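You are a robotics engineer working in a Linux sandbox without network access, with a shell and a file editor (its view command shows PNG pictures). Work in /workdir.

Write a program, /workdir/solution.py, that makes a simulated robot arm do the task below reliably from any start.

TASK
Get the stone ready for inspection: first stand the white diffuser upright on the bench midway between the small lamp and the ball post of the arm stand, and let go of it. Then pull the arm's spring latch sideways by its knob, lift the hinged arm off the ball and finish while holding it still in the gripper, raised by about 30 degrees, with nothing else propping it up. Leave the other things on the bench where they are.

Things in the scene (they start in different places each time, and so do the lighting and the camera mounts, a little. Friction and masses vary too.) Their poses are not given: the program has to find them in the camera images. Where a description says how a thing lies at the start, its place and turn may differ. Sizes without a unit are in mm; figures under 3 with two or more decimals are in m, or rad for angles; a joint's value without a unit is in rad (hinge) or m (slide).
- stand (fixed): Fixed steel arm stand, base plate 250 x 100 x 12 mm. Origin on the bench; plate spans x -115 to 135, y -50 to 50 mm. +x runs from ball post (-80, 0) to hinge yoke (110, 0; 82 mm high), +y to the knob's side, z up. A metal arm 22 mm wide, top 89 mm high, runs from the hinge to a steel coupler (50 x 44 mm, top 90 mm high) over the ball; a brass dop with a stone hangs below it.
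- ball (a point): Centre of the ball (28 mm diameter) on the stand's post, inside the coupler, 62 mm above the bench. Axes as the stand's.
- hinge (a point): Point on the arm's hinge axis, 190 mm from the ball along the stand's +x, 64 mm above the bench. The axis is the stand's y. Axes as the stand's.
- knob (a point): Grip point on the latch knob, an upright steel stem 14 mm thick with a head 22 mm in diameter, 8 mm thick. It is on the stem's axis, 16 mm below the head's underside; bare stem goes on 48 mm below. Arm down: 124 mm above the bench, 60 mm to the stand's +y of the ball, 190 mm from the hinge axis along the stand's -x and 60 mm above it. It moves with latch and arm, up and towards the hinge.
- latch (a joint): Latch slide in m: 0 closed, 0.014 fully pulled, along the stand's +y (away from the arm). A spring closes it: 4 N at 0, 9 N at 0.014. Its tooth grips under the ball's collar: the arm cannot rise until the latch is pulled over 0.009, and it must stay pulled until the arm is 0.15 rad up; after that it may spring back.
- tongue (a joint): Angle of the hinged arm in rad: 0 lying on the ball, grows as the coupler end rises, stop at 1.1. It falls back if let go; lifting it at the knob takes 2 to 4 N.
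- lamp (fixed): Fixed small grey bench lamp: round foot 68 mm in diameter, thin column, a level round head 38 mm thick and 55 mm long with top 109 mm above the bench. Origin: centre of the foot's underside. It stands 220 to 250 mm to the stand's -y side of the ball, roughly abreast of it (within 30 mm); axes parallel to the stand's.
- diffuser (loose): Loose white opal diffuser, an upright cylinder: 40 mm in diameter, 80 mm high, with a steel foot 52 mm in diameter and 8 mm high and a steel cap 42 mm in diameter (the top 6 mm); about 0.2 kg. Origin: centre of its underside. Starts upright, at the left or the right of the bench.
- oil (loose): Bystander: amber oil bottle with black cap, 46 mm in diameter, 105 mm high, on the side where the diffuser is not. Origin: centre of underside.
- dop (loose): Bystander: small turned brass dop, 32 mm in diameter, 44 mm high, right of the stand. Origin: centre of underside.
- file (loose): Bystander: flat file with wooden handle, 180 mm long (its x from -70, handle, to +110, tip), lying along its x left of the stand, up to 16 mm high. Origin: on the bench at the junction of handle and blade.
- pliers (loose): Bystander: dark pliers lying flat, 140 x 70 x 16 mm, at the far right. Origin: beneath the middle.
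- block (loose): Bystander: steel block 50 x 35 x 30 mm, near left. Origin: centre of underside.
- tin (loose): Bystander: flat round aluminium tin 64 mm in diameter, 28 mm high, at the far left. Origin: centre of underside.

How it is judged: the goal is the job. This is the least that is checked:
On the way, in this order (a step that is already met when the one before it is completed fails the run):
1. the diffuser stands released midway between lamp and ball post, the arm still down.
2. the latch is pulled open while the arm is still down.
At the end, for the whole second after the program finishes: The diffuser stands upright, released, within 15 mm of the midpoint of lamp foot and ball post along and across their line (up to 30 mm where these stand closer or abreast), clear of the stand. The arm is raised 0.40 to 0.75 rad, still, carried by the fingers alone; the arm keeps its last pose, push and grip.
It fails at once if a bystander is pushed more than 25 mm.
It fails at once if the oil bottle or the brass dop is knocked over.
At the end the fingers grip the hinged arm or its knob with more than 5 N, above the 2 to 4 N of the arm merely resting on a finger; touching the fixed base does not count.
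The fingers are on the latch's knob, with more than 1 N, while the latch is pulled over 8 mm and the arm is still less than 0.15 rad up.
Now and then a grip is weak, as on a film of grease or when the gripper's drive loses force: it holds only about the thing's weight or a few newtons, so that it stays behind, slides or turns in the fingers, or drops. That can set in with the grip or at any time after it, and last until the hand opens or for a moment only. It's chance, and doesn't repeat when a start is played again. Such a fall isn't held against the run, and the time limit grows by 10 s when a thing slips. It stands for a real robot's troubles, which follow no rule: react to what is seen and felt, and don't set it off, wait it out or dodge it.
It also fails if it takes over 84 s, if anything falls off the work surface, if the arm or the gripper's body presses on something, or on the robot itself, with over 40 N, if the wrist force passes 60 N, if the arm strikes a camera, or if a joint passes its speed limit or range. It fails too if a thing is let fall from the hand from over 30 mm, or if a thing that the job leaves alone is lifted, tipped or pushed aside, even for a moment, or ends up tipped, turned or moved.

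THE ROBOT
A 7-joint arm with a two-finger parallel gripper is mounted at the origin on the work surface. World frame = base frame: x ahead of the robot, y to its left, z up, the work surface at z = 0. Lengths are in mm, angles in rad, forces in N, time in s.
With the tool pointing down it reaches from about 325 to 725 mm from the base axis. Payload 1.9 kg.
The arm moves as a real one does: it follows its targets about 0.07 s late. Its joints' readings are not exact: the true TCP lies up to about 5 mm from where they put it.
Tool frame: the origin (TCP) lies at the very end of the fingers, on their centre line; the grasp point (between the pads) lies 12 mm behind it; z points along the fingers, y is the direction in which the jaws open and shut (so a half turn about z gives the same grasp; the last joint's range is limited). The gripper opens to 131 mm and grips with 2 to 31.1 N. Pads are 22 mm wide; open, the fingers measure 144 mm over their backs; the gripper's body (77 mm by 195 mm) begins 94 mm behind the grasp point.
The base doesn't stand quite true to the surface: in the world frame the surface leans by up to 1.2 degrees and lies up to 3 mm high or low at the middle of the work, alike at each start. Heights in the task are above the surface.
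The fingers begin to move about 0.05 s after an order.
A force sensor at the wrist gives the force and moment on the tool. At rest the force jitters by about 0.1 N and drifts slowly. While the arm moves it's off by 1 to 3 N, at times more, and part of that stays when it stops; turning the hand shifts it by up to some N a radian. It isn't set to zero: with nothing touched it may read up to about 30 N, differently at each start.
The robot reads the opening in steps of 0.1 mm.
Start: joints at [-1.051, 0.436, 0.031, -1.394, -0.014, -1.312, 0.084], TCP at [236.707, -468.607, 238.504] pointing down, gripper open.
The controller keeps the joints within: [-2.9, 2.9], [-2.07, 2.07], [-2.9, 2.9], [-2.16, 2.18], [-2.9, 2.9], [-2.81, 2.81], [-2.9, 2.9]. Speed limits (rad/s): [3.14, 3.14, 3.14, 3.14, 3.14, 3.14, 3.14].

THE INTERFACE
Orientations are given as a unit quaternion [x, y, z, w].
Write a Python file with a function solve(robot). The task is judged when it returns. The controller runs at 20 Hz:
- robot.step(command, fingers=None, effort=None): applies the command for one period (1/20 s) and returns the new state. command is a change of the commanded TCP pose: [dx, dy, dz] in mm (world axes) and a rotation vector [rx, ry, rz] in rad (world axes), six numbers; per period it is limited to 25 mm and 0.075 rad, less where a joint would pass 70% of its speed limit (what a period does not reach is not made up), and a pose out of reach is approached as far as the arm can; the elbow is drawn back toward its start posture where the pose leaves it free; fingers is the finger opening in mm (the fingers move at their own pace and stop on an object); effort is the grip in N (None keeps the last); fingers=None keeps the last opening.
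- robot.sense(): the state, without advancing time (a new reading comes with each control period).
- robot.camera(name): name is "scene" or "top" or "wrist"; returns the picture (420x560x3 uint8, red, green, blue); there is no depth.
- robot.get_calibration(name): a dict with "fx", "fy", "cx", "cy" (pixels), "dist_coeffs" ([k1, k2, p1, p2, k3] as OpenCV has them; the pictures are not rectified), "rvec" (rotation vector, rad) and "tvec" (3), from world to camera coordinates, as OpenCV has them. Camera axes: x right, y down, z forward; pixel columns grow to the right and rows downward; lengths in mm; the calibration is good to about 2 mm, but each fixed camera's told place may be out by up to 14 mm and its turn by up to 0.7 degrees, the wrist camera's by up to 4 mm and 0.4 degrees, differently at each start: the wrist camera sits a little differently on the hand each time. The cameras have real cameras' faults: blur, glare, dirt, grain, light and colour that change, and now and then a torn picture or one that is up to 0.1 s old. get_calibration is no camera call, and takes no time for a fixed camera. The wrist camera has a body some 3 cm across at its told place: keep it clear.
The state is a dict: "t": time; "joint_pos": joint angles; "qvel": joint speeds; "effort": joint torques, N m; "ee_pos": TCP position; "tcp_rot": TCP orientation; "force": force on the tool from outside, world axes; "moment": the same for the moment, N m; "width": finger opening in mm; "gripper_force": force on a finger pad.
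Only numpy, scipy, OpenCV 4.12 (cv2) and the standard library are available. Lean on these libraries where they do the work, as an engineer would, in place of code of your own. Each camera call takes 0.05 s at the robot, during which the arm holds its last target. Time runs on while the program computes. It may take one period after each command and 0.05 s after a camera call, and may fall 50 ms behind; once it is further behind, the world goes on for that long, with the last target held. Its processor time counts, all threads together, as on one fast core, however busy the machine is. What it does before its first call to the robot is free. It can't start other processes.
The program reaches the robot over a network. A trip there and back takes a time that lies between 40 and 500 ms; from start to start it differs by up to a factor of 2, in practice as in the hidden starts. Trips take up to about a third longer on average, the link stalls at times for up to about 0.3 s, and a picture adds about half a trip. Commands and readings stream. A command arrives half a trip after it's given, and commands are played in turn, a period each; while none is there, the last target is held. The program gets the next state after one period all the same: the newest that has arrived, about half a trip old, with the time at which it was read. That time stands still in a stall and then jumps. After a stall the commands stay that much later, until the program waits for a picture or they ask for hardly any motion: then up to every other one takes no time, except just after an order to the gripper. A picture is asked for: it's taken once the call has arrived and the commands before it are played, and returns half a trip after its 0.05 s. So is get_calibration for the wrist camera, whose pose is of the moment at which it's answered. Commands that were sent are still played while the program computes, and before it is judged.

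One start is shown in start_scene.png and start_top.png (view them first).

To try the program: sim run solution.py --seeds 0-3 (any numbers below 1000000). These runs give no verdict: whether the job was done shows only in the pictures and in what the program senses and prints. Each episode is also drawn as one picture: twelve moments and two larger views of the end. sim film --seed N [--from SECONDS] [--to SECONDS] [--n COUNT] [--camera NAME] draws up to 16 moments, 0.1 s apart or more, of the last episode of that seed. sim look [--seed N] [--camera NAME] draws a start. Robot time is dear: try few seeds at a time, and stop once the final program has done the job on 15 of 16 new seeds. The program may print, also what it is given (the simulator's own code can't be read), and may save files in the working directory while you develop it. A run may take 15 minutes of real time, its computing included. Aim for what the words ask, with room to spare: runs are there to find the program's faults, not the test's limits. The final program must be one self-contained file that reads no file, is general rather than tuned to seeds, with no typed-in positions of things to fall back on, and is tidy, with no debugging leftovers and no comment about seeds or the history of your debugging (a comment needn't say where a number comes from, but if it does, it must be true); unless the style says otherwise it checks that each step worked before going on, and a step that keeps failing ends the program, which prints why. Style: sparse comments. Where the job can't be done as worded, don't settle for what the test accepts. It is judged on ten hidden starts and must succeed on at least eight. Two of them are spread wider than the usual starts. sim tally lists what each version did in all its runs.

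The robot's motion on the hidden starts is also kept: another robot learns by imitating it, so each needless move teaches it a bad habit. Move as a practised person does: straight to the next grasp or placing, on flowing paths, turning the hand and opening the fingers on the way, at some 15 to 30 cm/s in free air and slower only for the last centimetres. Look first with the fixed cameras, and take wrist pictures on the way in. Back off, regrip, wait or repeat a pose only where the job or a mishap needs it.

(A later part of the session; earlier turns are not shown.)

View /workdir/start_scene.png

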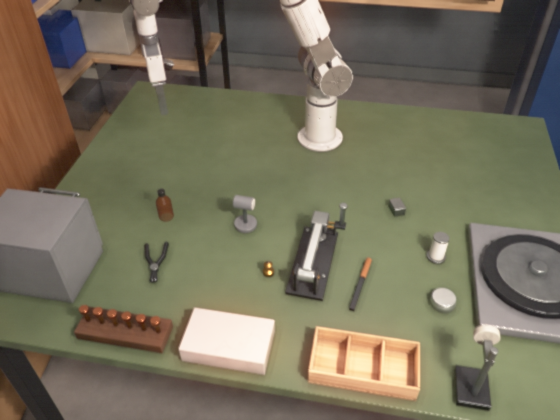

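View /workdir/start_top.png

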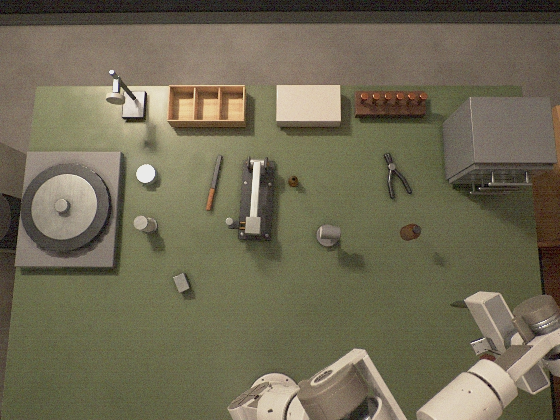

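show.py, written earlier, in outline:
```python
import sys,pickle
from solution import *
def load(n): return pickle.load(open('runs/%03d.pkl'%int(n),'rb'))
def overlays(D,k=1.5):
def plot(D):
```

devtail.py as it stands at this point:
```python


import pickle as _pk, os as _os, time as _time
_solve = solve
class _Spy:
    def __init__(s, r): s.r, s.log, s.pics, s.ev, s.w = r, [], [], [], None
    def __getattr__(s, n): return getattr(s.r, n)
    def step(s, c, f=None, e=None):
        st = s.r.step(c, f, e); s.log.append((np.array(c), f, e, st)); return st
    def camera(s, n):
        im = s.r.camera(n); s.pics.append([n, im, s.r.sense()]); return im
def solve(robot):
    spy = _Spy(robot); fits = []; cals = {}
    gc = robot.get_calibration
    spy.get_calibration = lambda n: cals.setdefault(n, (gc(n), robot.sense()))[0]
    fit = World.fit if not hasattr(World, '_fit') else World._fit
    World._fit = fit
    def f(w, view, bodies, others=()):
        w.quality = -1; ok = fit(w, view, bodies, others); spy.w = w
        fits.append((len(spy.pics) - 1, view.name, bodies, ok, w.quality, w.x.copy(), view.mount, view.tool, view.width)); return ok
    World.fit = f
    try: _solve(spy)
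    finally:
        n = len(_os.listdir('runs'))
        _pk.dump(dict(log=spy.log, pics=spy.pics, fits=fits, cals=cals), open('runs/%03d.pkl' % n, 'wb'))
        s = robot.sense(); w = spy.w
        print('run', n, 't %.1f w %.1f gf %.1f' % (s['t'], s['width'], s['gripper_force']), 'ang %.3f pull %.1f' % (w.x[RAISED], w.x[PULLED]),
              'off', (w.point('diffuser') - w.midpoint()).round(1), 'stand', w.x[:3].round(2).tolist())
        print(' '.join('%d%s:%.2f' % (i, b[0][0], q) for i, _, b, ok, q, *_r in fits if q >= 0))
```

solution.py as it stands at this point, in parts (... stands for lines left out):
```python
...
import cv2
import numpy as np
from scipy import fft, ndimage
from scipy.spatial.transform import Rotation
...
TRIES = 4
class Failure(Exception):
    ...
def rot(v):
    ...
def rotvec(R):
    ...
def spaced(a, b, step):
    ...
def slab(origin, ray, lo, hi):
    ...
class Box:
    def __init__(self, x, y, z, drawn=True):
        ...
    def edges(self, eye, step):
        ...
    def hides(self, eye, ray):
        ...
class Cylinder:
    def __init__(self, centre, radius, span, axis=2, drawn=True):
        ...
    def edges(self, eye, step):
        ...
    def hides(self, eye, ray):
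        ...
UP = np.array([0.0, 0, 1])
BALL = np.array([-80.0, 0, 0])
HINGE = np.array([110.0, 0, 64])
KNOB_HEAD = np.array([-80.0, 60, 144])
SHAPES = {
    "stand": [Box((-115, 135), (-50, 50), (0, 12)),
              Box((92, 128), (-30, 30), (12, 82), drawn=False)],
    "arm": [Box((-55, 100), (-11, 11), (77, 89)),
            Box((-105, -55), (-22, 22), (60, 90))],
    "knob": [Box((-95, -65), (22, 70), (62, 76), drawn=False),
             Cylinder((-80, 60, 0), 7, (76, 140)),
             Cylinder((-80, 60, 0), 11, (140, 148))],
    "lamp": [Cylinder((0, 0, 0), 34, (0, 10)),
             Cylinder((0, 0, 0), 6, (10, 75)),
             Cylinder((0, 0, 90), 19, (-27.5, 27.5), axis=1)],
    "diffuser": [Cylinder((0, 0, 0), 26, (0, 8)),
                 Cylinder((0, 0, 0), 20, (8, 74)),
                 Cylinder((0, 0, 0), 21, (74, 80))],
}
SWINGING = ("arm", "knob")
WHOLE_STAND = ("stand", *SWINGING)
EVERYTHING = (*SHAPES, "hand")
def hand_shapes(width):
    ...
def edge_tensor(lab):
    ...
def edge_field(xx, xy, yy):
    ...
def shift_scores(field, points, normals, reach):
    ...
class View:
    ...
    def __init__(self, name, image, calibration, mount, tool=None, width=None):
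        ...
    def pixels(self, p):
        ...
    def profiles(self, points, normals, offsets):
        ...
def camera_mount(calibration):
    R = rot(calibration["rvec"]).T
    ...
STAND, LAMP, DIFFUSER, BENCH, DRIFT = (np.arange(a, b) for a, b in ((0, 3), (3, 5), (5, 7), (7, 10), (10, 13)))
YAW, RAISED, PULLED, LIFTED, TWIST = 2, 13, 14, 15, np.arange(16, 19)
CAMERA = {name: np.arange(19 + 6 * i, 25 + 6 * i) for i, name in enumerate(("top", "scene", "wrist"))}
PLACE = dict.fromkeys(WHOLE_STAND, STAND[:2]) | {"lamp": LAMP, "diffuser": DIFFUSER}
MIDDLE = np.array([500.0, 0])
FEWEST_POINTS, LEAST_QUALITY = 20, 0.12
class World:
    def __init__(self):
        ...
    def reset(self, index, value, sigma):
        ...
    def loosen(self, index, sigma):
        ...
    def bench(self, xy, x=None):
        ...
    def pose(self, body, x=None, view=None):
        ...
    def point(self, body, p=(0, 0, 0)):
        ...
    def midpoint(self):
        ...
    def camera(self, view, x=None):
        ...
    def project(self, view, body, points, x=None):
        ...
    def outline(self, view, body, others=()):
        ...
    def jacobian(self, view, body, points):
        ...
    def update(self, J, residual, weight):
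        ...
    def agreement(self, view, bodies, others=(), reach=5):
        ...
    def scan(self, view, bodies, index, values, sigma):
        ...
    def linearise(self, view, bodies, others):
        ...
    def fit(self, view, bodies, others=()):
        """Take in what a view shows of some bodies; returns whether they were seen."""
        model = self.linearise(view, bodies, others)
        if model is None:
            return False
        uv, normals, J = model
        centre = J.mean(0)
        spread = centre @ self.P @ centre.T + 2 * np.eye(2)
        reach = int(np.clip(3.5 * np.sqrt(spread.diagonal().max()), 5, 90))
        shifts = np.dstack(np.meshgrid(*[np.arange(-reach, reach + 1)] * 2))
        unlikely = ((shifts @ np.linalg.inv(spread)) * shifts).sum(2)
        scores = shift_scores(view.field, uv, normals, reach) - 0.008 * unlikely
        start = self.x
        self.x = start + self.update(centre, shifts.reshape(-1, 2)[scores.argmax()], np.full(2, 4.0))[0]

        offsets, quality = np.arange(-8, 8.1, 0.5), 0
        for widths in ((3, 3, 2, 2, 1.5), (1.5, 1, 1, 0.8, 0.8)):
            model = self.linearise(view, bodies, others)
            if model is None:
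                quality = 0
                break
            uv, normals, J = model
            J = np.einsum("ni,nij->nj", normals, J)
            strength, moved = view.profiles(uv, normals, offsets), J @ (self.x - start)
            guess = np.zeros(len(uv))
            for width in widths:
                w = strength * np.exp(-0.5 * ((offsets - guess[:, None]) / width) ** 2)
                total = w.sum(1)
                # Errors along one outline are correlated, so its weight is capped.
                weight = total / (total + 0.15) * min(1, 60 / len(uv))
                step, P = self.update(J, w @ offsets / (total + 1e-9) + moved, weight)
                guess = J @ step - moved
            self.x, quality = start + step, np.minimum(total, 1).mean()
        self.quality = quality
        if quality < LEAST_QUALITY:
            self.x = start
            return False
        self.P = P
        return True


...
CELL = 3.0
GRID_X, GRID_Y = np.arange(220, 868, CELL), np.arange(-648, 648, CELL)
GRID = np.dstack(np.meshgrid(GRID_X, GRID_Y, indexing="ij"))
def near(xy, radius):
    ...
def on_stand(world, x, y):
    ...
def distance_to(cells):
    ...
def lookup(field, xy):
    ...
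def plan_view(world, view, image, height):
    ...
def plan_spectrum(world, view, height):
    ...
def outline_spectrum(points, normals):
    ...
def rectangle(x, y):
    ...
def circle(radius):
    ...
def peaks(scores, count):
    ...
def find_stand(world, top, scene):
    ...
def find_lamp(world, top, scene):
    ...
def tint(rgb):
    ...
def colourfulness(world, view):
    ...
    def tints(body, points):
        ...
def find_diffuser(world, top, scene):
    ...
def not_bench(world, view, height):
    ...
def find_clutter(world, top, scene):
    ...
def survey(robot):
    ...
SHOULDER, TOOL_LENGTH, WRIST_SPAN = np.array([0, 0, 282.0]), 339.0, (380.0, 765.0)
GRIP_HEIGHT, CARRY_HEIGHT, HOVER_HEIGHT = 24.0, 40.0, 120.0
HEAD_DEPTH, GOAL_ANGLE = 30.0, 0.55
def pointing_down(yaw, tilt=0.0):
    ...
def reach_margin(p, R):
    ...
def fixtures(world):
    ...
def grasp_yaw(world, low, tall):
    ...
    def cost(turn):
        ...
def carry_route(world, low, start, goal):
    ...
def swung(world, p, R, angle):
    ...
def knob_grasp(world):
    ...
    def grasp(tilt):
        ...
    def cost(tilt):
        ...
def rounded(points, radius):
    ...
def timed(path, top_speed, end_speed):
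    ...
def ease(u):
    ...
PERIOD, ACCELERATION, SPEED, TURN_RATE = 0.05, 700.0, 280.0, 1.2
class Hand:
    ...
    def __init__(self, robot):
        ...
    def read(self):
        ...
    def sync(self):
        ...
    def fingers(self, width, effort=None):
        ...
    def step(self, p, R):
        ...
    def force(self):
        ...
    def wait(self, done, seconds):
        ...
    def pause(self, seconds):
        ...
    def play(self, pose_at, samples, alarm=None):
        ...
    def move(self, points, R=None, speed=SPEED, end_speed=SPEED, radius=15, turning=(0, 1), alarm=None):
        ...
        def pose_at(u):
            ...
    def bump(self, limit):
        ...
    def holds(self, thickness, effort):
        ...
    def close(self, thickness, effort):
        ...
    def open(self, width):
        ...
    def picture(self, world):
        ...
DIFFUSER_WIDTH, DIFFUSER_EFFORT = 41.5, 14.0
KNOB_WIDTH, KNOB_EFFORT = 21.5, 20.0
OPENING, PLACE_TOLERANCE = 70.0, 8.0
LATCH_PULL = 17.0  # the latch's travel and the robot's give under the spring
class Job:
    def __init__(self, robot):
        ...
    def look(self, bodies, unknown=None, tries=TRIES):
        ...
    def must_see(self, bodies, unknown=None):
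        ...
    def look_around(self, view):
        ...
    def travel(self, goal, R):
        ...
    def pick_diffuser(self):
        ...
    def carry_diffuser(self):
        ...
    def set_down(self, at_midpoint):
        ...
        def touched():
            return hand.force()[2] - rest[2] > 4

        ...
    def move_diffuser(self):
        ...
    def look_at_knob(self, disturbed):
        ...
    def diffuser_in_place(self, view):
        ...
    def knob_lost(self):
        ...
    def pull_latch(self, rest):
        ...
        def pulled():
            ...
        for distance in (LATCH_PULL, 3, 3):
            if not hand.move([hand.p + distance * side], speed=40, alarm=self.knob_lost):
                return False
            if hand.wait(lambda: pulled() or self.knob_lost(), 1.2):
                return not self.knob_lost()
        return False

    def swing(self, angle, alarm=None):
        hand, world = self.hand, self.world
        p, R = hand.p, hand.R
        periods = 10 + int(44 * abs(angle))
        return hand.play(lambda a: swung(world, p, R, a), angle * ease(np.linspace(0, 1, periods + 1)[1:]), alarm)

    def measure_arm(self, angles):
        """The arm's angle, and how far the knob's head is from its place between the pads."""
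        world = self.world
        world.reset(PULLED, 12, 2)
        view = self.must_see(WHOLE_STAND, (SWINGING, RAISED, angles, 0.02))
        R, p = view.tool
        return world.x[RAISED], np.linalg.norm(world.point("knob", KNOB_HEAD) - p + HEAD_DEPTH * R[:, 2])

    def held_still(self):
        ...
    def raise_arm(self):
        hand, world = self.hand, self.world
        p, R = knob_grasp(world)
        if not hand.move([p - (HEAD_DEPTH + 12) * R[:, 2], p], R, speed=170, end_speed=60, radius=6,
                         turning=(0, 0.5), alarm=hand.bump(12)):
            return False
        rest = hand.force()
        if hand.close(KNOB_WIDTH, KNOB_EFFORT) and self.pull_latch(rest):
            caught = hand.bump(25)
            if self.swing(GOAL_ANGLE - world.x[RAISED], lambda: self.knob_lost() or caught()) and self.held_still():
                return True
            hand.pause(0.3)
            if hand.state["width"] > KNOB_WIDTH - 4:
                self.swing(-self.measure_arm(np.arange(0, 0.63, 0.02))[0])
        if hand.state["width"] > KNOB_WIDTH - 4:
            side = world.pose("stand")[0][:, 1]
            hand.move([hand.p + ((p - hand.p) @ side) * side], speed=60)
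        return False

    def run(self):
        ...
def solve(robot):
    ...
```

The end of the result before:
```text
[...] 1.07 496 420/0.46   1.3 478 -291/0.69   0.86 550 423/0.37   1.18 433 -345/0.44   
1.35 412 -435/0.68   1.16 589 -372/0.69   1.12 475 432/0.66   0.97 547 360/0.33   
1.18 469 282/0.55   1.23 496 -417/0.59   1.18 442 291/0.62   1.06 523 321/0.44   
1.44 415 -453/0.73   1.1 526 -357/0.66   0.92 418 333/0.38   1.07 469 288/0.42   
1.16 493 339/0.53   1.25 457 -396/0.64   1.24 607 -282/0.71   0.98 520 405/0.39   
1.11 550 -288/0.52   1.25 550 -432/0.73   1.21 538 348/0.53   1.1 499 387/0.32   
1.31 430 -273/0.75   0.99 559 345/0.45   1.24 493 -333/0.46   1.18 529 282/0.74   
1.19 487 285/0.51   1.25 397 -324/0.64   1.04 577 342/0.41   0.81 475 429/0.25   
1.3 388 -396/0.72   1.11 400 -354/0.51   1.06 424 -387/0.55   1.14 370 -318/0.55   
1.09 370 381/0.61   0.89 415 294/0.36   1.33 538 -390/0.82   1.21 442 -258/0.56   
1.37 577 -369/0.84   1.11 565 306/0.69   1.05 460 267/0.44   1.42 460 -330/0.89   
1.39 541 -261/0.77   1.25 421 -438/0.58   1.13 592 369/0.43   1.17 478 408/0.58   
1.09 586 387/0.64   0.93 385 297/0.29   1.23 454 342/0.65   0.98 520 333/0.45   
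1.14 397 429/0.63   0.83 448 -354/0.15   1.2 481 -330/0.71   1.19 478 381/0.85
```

```bash
cd /workdir; sed -i '/world.ranked = /d' solution.py; sh go.sh 33,44,45,62,66,67
```

```text
seed 33: ran (21.59 s, 0.96 s of it while the program computed)
  peaks (forces smoothed over 0.04 s; joint_speed as a share of its limit): {'wrist_N': 20.36, 'joint_speed': 0.3}
  printed:
    the diffuser stands 2 mm from the midpoint
    the arm is held at 30 degrees
    run 5 t 20.2 w 20.7 gf 20.0 ang 0.529 pull 11.6 off [ 1.2 -1.7  0. ] stand [499.89, -30.82, -0.15]
    1s:0.73 1s:0.50 1l:0.54 1l:0.55 1d:0.43 1d:0.56 2h:0.53 2d:0.53 3d:0.36 3l:0.29 3s:0.27 4h:0.54 4s:0.41 4l:0.44 4d:0.44 5s:0.38 6s:0.39
seed 44: ran (20.62 s, 0.96 s of it while the program computed)
  peaks (forces smoothed over 0.04 s; joint_speed as a share of its limit): {'wrist_N': 12.38, 'joint_speed': 0.3}
  printed:
    the diffuser stands 3 mm from the midpoint
    the arm is held at 31 degrees
    run 6 t 19.2 w 20.7 gf 20.0 ang 0.538 pull 12.1 off [ 1.9 -1.5  0. ] stand [528.16, 91.97, 0.29]
    1s:0.61 1s:0.36 1l:0.31 1l:0.48 1d:0.33 1d:0.55 2h:0.53 2d:0.50 2s:0.35 3d:0.44 3l:0.28 3s:0.26 4h:0.55 4s:0.43 4l:0.41 4d:0.56 5s:0.43 6s:0.45
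seed 45: ran (20.12 s, 0.98 s of it while the program computed)
  peaks (forces smoothed over 0.04 s; joint_speed as a share of its limit): {'wrist_N': 11.5, 'joint_speed': 0.32}
  printed:
    the diffuser stands 1 mm from the midpoint
    the arm is held at 30 degrees
    run 7 t 18.7 w 20.7 gf 20.0 ang 0.531 pull 11.7 off [ 1.4 -0.4 -0. ] stand [602.06, 65.36, 0.19]
    1s:0.67 1s:0.33 1l:0.26 1l:0.53 1d:0.31 1d:0.45 2h:0.54 2d:0.46 3d:0.32 3l:0.29 3s:0.12 4h:0.52 4s:0.47 4l:0.40 4d:0.44 5s:0.37 6s:0.39
seed 62: ran (20.07 s, 0.98 s of it while the program computed)
  peaks (forces smoothed over 0.04 s; joint_speed as a share of its limit): {'wrist_N': 17.55, 'joint_speed': 0.32}
  printed:
    the diffuser stands 4 mm from the midpoint
    the arm is held at 30 degrees
    run 4 t 18.7 w 20.7 gf 20.0 ang 0.528 pull 12.7 off [ 2.9 -2.4  0. ] stand [506.59, 71.22, -0.12]
    1s:0.69 1s:0.51 1l:0.54 1l:0.55 1d:0.41 1d:0.49 2h:0.58 2d:0.54 2s:0.79 3d:0.40 3l:0.31 3s:0.18 4h:0.59 4s:0.55 4l:0.48 4d:0.49 5s:0.38 6s:0.40
seed 66: ran (20.54 s, 0.81 s of it while the program computed)
  peaks (forces smoothed over 0.04 s; joint_speed as a share of its limit): {'wrist_N': 12.52, 'joint_speed': 0.31}
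  printed:
    the diffuser stands 4 mm from the midpoint
    the arm is held at 30 degrees
    run 9 t 19.1 w 20.7 gf 20.0 ang 0.529 pull 11.9 off [ 1.9 -3.7  0. ] stand [554.32, -26.58, 0.07]
    1s:0.69 1s:0.63 1l:0.58 1l:0.55 1d:0.45 1d:0.51 2h:0.48 2d:0.49 3d:0.37 3l:0.34 3s:0.12 4h:0.46 4s:0.36 4l:0.41 4d:0.51 5s:0.25 6s:0.27
seed 67: ran (16.97 s, 0.92 s of it while the program computed)
  peaks (forces smoothed over 0.04 s; joint_speed as a share of its limit): {'wrist_N': 11.97, 'joint_speed': 0.31}
  printed:
    the diffuser stands 3 mm from the midpoint
    the arm is held at 29 degrees
    run 8 t 15.6 w 20.7 gf 20.0 ang 0.514 pull 11.6 off [ 2.6  0.2 -0. ] stand [576.04, -14.46, -0.12]
    1s:0.71 1s:0.38 1l:0.38 1l:0.49 1d:0.16 1d:0.52 2h:0.59 2d:0.53 2l:0.49 3d:0.39 3l:0.39 3s:0.23 4h:0.59 4s:0.37 4l:0.43 4d:0.51 5s:0.32 6s:0.32
seed 33 drawn, picture: /workdir/pics/film_19_33.png
seed 44 drawn, picture: /workdir/pics/film_19_44.png
seed 45 drawn, picture: /workdir/pics/film_19_45.png
seed 62 drawn, picture: /workdir/pics/film_19_62.png
seed 66 drawn, picture: /workdir/pics/film_19_66.png
seed 67 drawn, picture: /workdir/pics/film_19_67.png
6 run
```

```bash
cd /workdir; cat > plots.py <<'E'
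from show import *
cv2.imwrite('z.png',np.vstack([plot(load(n)) for n in sys.argv[1:]]))
E
python3 plots.py 5 4 9; python3 show.py 4 | sed -n 7,20p
```

View /workdir/z.png

View /workdir/pics/film_19_66.png

```text
2 hand 0.58 [ 502.7   66.3   -0.1  406.9 -145.8  587.4  366.2] [-1.008 -0.012 -0.016  0.     0.    -0.    -0.001  0.002  0.004] [2.  0.7 1. ]
2 diffuser 0.54 [ 504.8   68.8   -0.1  408.9 -143.2  590.8  370.7] [-1.473 -0.008 -0.018 -1.511 -2.381  2.46  -0.001  0.001  0.003] [2.1 0.7 1.1]
2 stand 0.79 [ 504.2   69.5   -0.1  408.5 -142.6  591.7  369.9] [-1.33  -0.009 -0.017 -1.044 -2.99   1.883 -0.001  0.003  0.002] [2.1 0.7 1.1]
3 diffuser 0.4 [ 503.5   68.7   -0.1  407.8 -143.4  417.1  -31.4] [-1.331 -0.009 -0.016 -1.669 -2.793  1.637 -0.001  0.003 21.03 ] [2.1 0.7 1.1]
3 lamp 0.31 [ 506.3   68.7   -0.1  411.3 -143.6  416.2  -31.2] [-1.432 -0.008 -0.014 -2.596 -2.774  3.601 -0.001  0.003 23.351] [2.  0.7 1. ]
3 stand 0.18 [ 508.3   69.2   -0.1  411.3 -144.2  415.4  -31.7] [-1.84  -0.006 -0.012 -3.447 -3.335  3.446 -0.003  0.006 23.812] [2.  0.7 1. ]
4 hand 0.59 [ 508.3   69.2   -0.1  411.3 -144.2  420.1  -32.6] [-1.836 -0.006 -0.012 -3.543 -3.363  3.4   -0.003  0.006  0.   ] [2.1 0.6 1. ]
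4 stand 0.55 [ 507.7   69.7   -0.1  411.3 -144.4  420.1  -32.6] [-1.826 -0.004 -0.014 -3.368 -3.708  4.558 -0.003  0.01   0.   ] [2.1 0.6 1. ]
4 lamp 0.48 [ 507.1   70.7   -0.1  411.8 -145.3  420.1  -32.6] [-1.882 -0.006 -0.013 -3.682 -3.143  4.282 -0.003  0.003  0.   ] [2.1 0.6 1. ]
4 diffuser 0.49 [ 506.4   71.3   -0.1  411.  -144.8  421.8  -34.3] [-1.888 -0.006 -0.013 -4.295 -2.444  4.622 -0.003  0.005 -0.004] [2.1 0.7 1. ]
5 stand 0.38 [ 506.6   71.2   -0.1  410.8 -144.7  421.8  -34.2] [-1.895 -0.003 -0.013 -3.214 -1.658  3.966  0.525 12.455 -0.005] [2.1 0.6 0.9]
6 stand 0.4 [ 506.6   71.2   -0.1  410.7 -144.8  421.8  -34.3] [-1.899 -0.003 -0.013 -2.582 -1.426  4.368  0.528 12.686 -0.004] [2.1 0.7 0.9]
```

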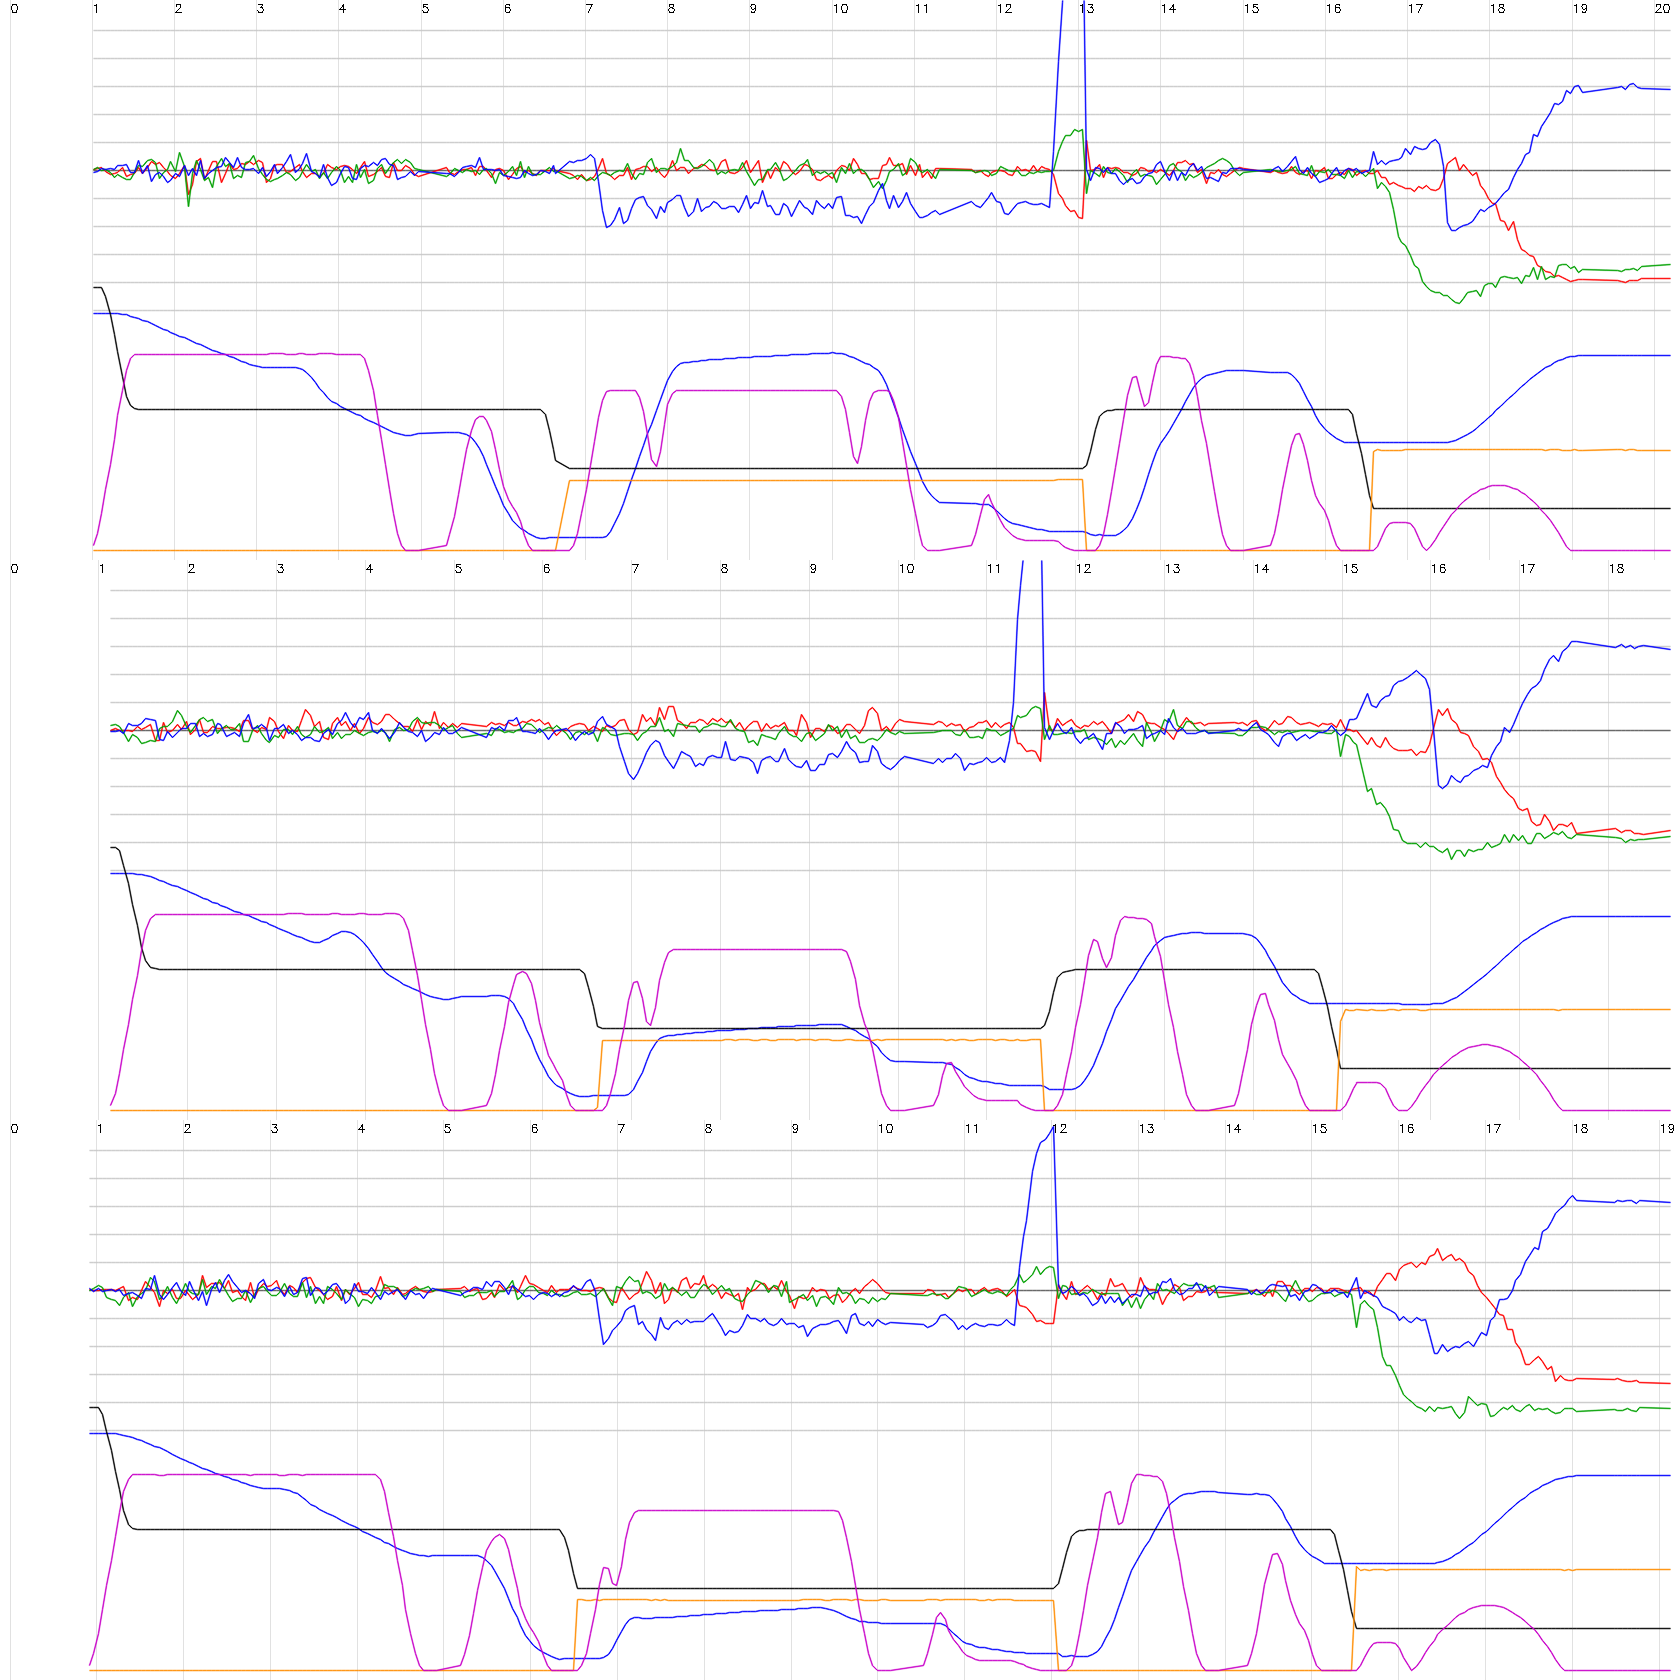

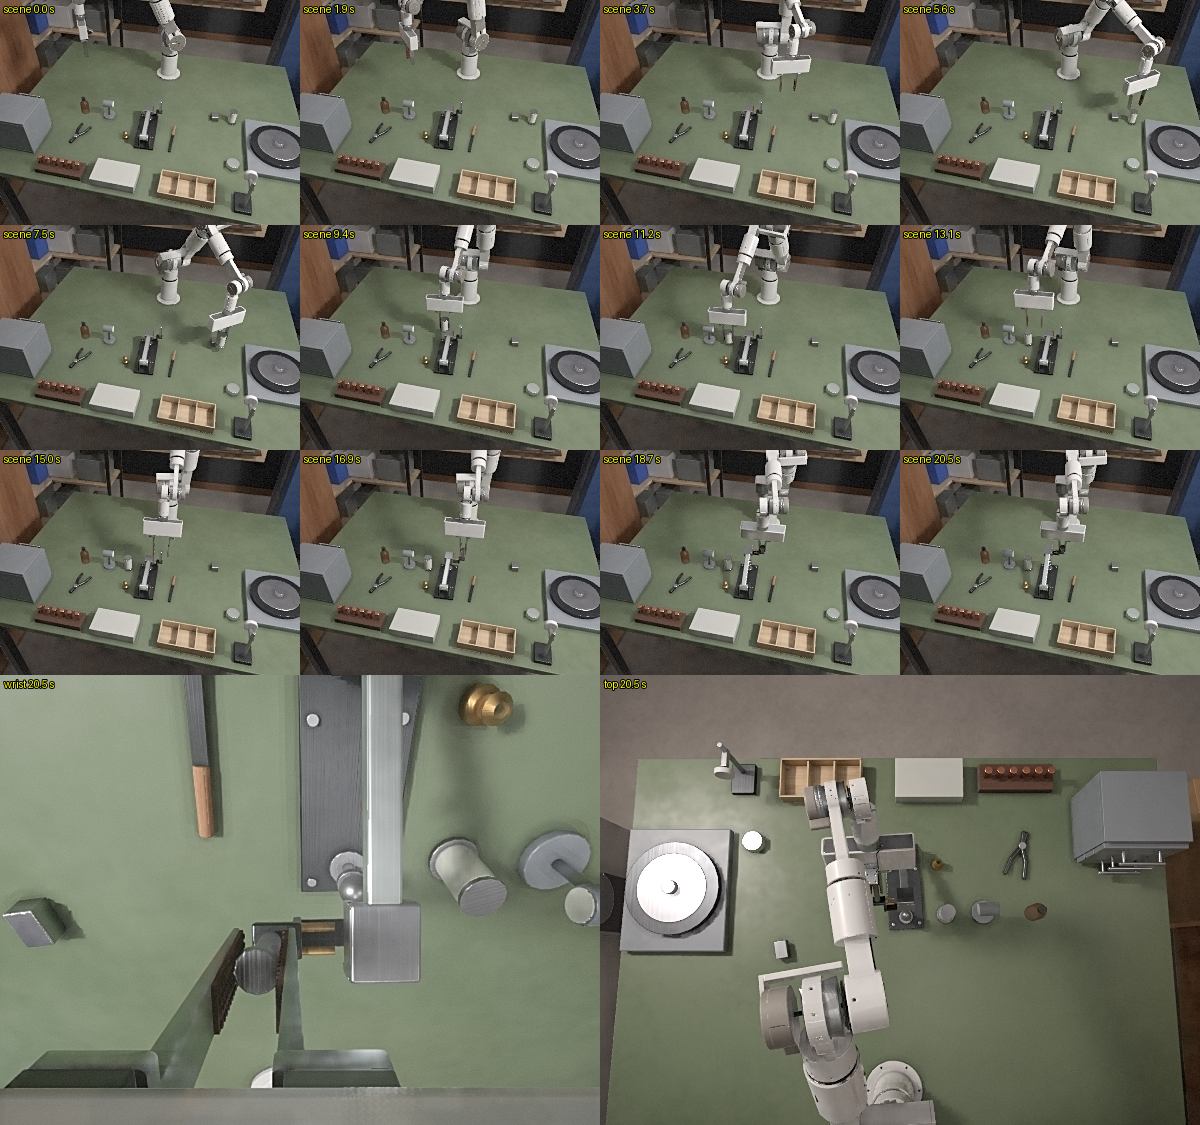

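```bash
cd /workdir; python3 - <<'E'
s=open('solution.py').read()
def rep(a,b):
    global s
    assert a in s,a
    s=s.replace(a,b)
a=s.index("    def swing(");b=s.index("    def measure_arm")
s=s[:a]+'''    def swing(self, angle, rest, alarm=None):
        """Carry the knob round the hinge, giving way to any force along the radius."""
        hand, world = self.hand, self.world
        start, give = (hand.p, hand.R), 0.0
        hinge, axis = world.point("stand", HINGE), world.pose("stand")[0][:, 1]

        def pose_at(a):
            nonlocal give
            p, R = swung(world, *start, a)
            outward = np.cross(axis, np.cross(p - HEAD_DEPTH * R[:, 2] - hinge, axis))
            outward /= np.linalg.norm(outward)
            give = np.clip(give + 0.02 * (hand.force() - rest) @ outward, -5, 5)
            return p + give * outward, R

        return hand.play(pose_at, angle * ease(np.linspace(0, 1, 11 + int(44 * abs(angle)))[1:]), alarm)

'''+s[b:]
rep('''            if self.swing(GOAL_ANGLE - world.x[RAISED], lambda: self.knob_lost() or caught()) and self.held_still():
''','''            lifted = self.swing(GOAL_ANGLE - world.x[RAISED], rest, lambda: self.knob_lost() or caught())
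            if lifted and self.held_still():
''')
rep("np.arange(0, 0.63, 0.02))[0])","np.arange(0, 0.63, 0.02))[0], rest)")
rep("rest[2] > 4","rest[2] > 3")
rep("        self.quality = quality\n","")
rep("        if quality < LEAST_QUALITY:","        if quality < LEAST_QUALITY:")
open('solution.py','w').write(s)
E
cat > fault.py <<'E'

FAULTS = __F__
class _Faulty(_Spy):
    grips = {14.0: 0, 20.0: 0}; n = None
    def step(s, c, f=None, e=None):
        if f == 0:
            s.grips[e] += 1; s.n = 0; s.e = e; s.mode = FAULTS.get((e, s.grips[e]))
        elif f is not None: s.n = None
        if s.n is not None and s.mode:
            s.n += 1; kind, at, dur = s.mode
            if s.n == at:
                print('INJECT', s.mode)
                if kind == 'weak': f, e = 0, 2.0
                else: f = (41.5 if s.e == 14 else 21.5) + (12 if kind == 'drop' else 1.5)
            if s.n == at + dur: f, e = 0, s.e
        st = _Spy.step(s, c, f, e)
        if s.n is not None and s.mode and s.mode[0] == 'slide' and s.mode[1] <= s.n <= s.mode[1] + s.mode[2] + 8:
            st = dict(st, gripper_force=s.e)
        return st
_Spy = _Spy
_Make = _Faulty
E
sed -i 's/spy = _Spy(robot)/spy = globals().get("_Make", _Spy)(robot)/' devtail.py
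cat > go.sh <<'E'
cd /workdir; mkdir -p runs; sed 's/^        if quality < LEAST_QUALITY:/        self.quality = quality\n&/' solution.py | cat - devtail.py > dev.py
[ -n "$2" ] && sed "s/__F__/$2/" fault.py >> dev.py
sim run dev.py --seeds $1
E
sh go.sh 10 "{(14.0,1):('weak',25,999),(20.0,1):('weak',42,999)}"; sh go.sh 22 "{(14.0,1):('drop',28,6),(20.0,1):('drop',48,8)}"; sh go.sh 17 "{(14.0,1):('slide',20,14),(20.0,1):('slide',40,3)}"
```

```text
seed 10: ran (28.3 s, 0.84 s of it while the program computed)
  peaks (forces smoothed over 0.04 s; joint_speed as a share of its limit): {'wrist_N': 18.61, 'joint_speed': 0.3}
  printed:
    INJECT ('weak', 25, 999)
    the diffuser slipped
    the diffuser stands 2 mm from the midpoint
    INJECT ('weak', 42, 999)
    the arm is not held up firmly
    the arm is held at 31 degrees
    run 10 t 26.9 w 20.7 gf 20.0 ang 0.549 pull 12.5 off [ 1.9 -0.9 -0. ] stand [567.33, 137.99, -0.21]
    1s:0.58 1s:0.53 1l:0.52 1l:0.52 1d:0.33 1d:0.47 2h:0.54 2d:0.53 2l:0.39 3d:0.44 4h:0.55 4d:0.52 4l:0.46 5d:0.36 5l:0.30 5s:0.30 6h:0.55 6s:0.45 6l:0.42 6d:0.50 7h:0.57 7s:0.46 8s:0.37 9s:0.43
seed 10 drawn, picture: /workdir/pics/film_20_10.png
1 run
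seed 22: ran (53.08 s, 1.44 s of it while the program computed)
  peaks (forces smoothed over 0.04 s; joint_speed as a share of its limit): {'wrist_N': 25.12, 'joint_speed': 0.31}
  printed:
    INJECT ('drop', 28, 6)
    the diffuser slipped
    the diffuser stands 4 mm from the midpoint
    INJECT ('drop', 48, 8)
    the arm is not held up firmly
    the arm is not held up firmly
    the arm is not held up firmly
    the arm is not held up firmly
    stopped: the arm could not be raised
    run 11 t 51.6 w 58.0 gf 0.0 ang 0.000 pull 0.0 off [ 3.  -1.1  0. ] stand [566.33, -55.22, 0.1]
    1s:0.69 1s:0.55 1l:0.55 1l:0.52 1d:0.50 1d:0.45 2h:0.60 2d:0.55 3d:0.51 4h:0.58 4d:0.56 4s:0.36 5d:0.36 5l:0.38 5s:0.18 6h:0.61 6s:0.41 6l:0.51 6d:0.53 7s:0.33 8h:0.61 8s:0.38 9h:0.62 9s:0.42 10h:0.61 10s:0.43
seed 22 drawn, picture: /workdir/pics/film_21_22.png
1 run
seed 17: ran (24.0 s, 1.02 s of it while the program computed)
  peaks (forces smoothed over 0.04 s; joint_speed as a share of its limit): {'wrist_N': 17.1, 'joint_speed': 0.3}
  printed:
    INJECT ('slide', 20, 14)
    the diffuser slipped
    the diffuser stands 2 mm from the midpoint
    INJECT ('slide', 40, 3)
    the arm is held at 30 degrees
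    run 12 t 22.6 w 20.7 gf 20.0 ang 0.532 pull 11.8 off [ 1.8 -0.2 -0. ] stand [541.65, 128.49, -0.08]
    1s:0.66 1s:0.60 1l:0.55 1l:0.52 1d:0.39 1d:0.38 2h:0.54 2d:0.48 2l:0.31 3h:0.58 3d:0.11 4h:0.59 4d:0.30 4l:0.49 4s:0.35 5d:0.31 5l:0.37 5s:0.28 6h:0.58 6s:0.50 6l:0.45 6d:0.48 7s:0.38 8s:0.38
seed 17 drawn, picture: /workdir/pics/film_22_17.png
1 run
```

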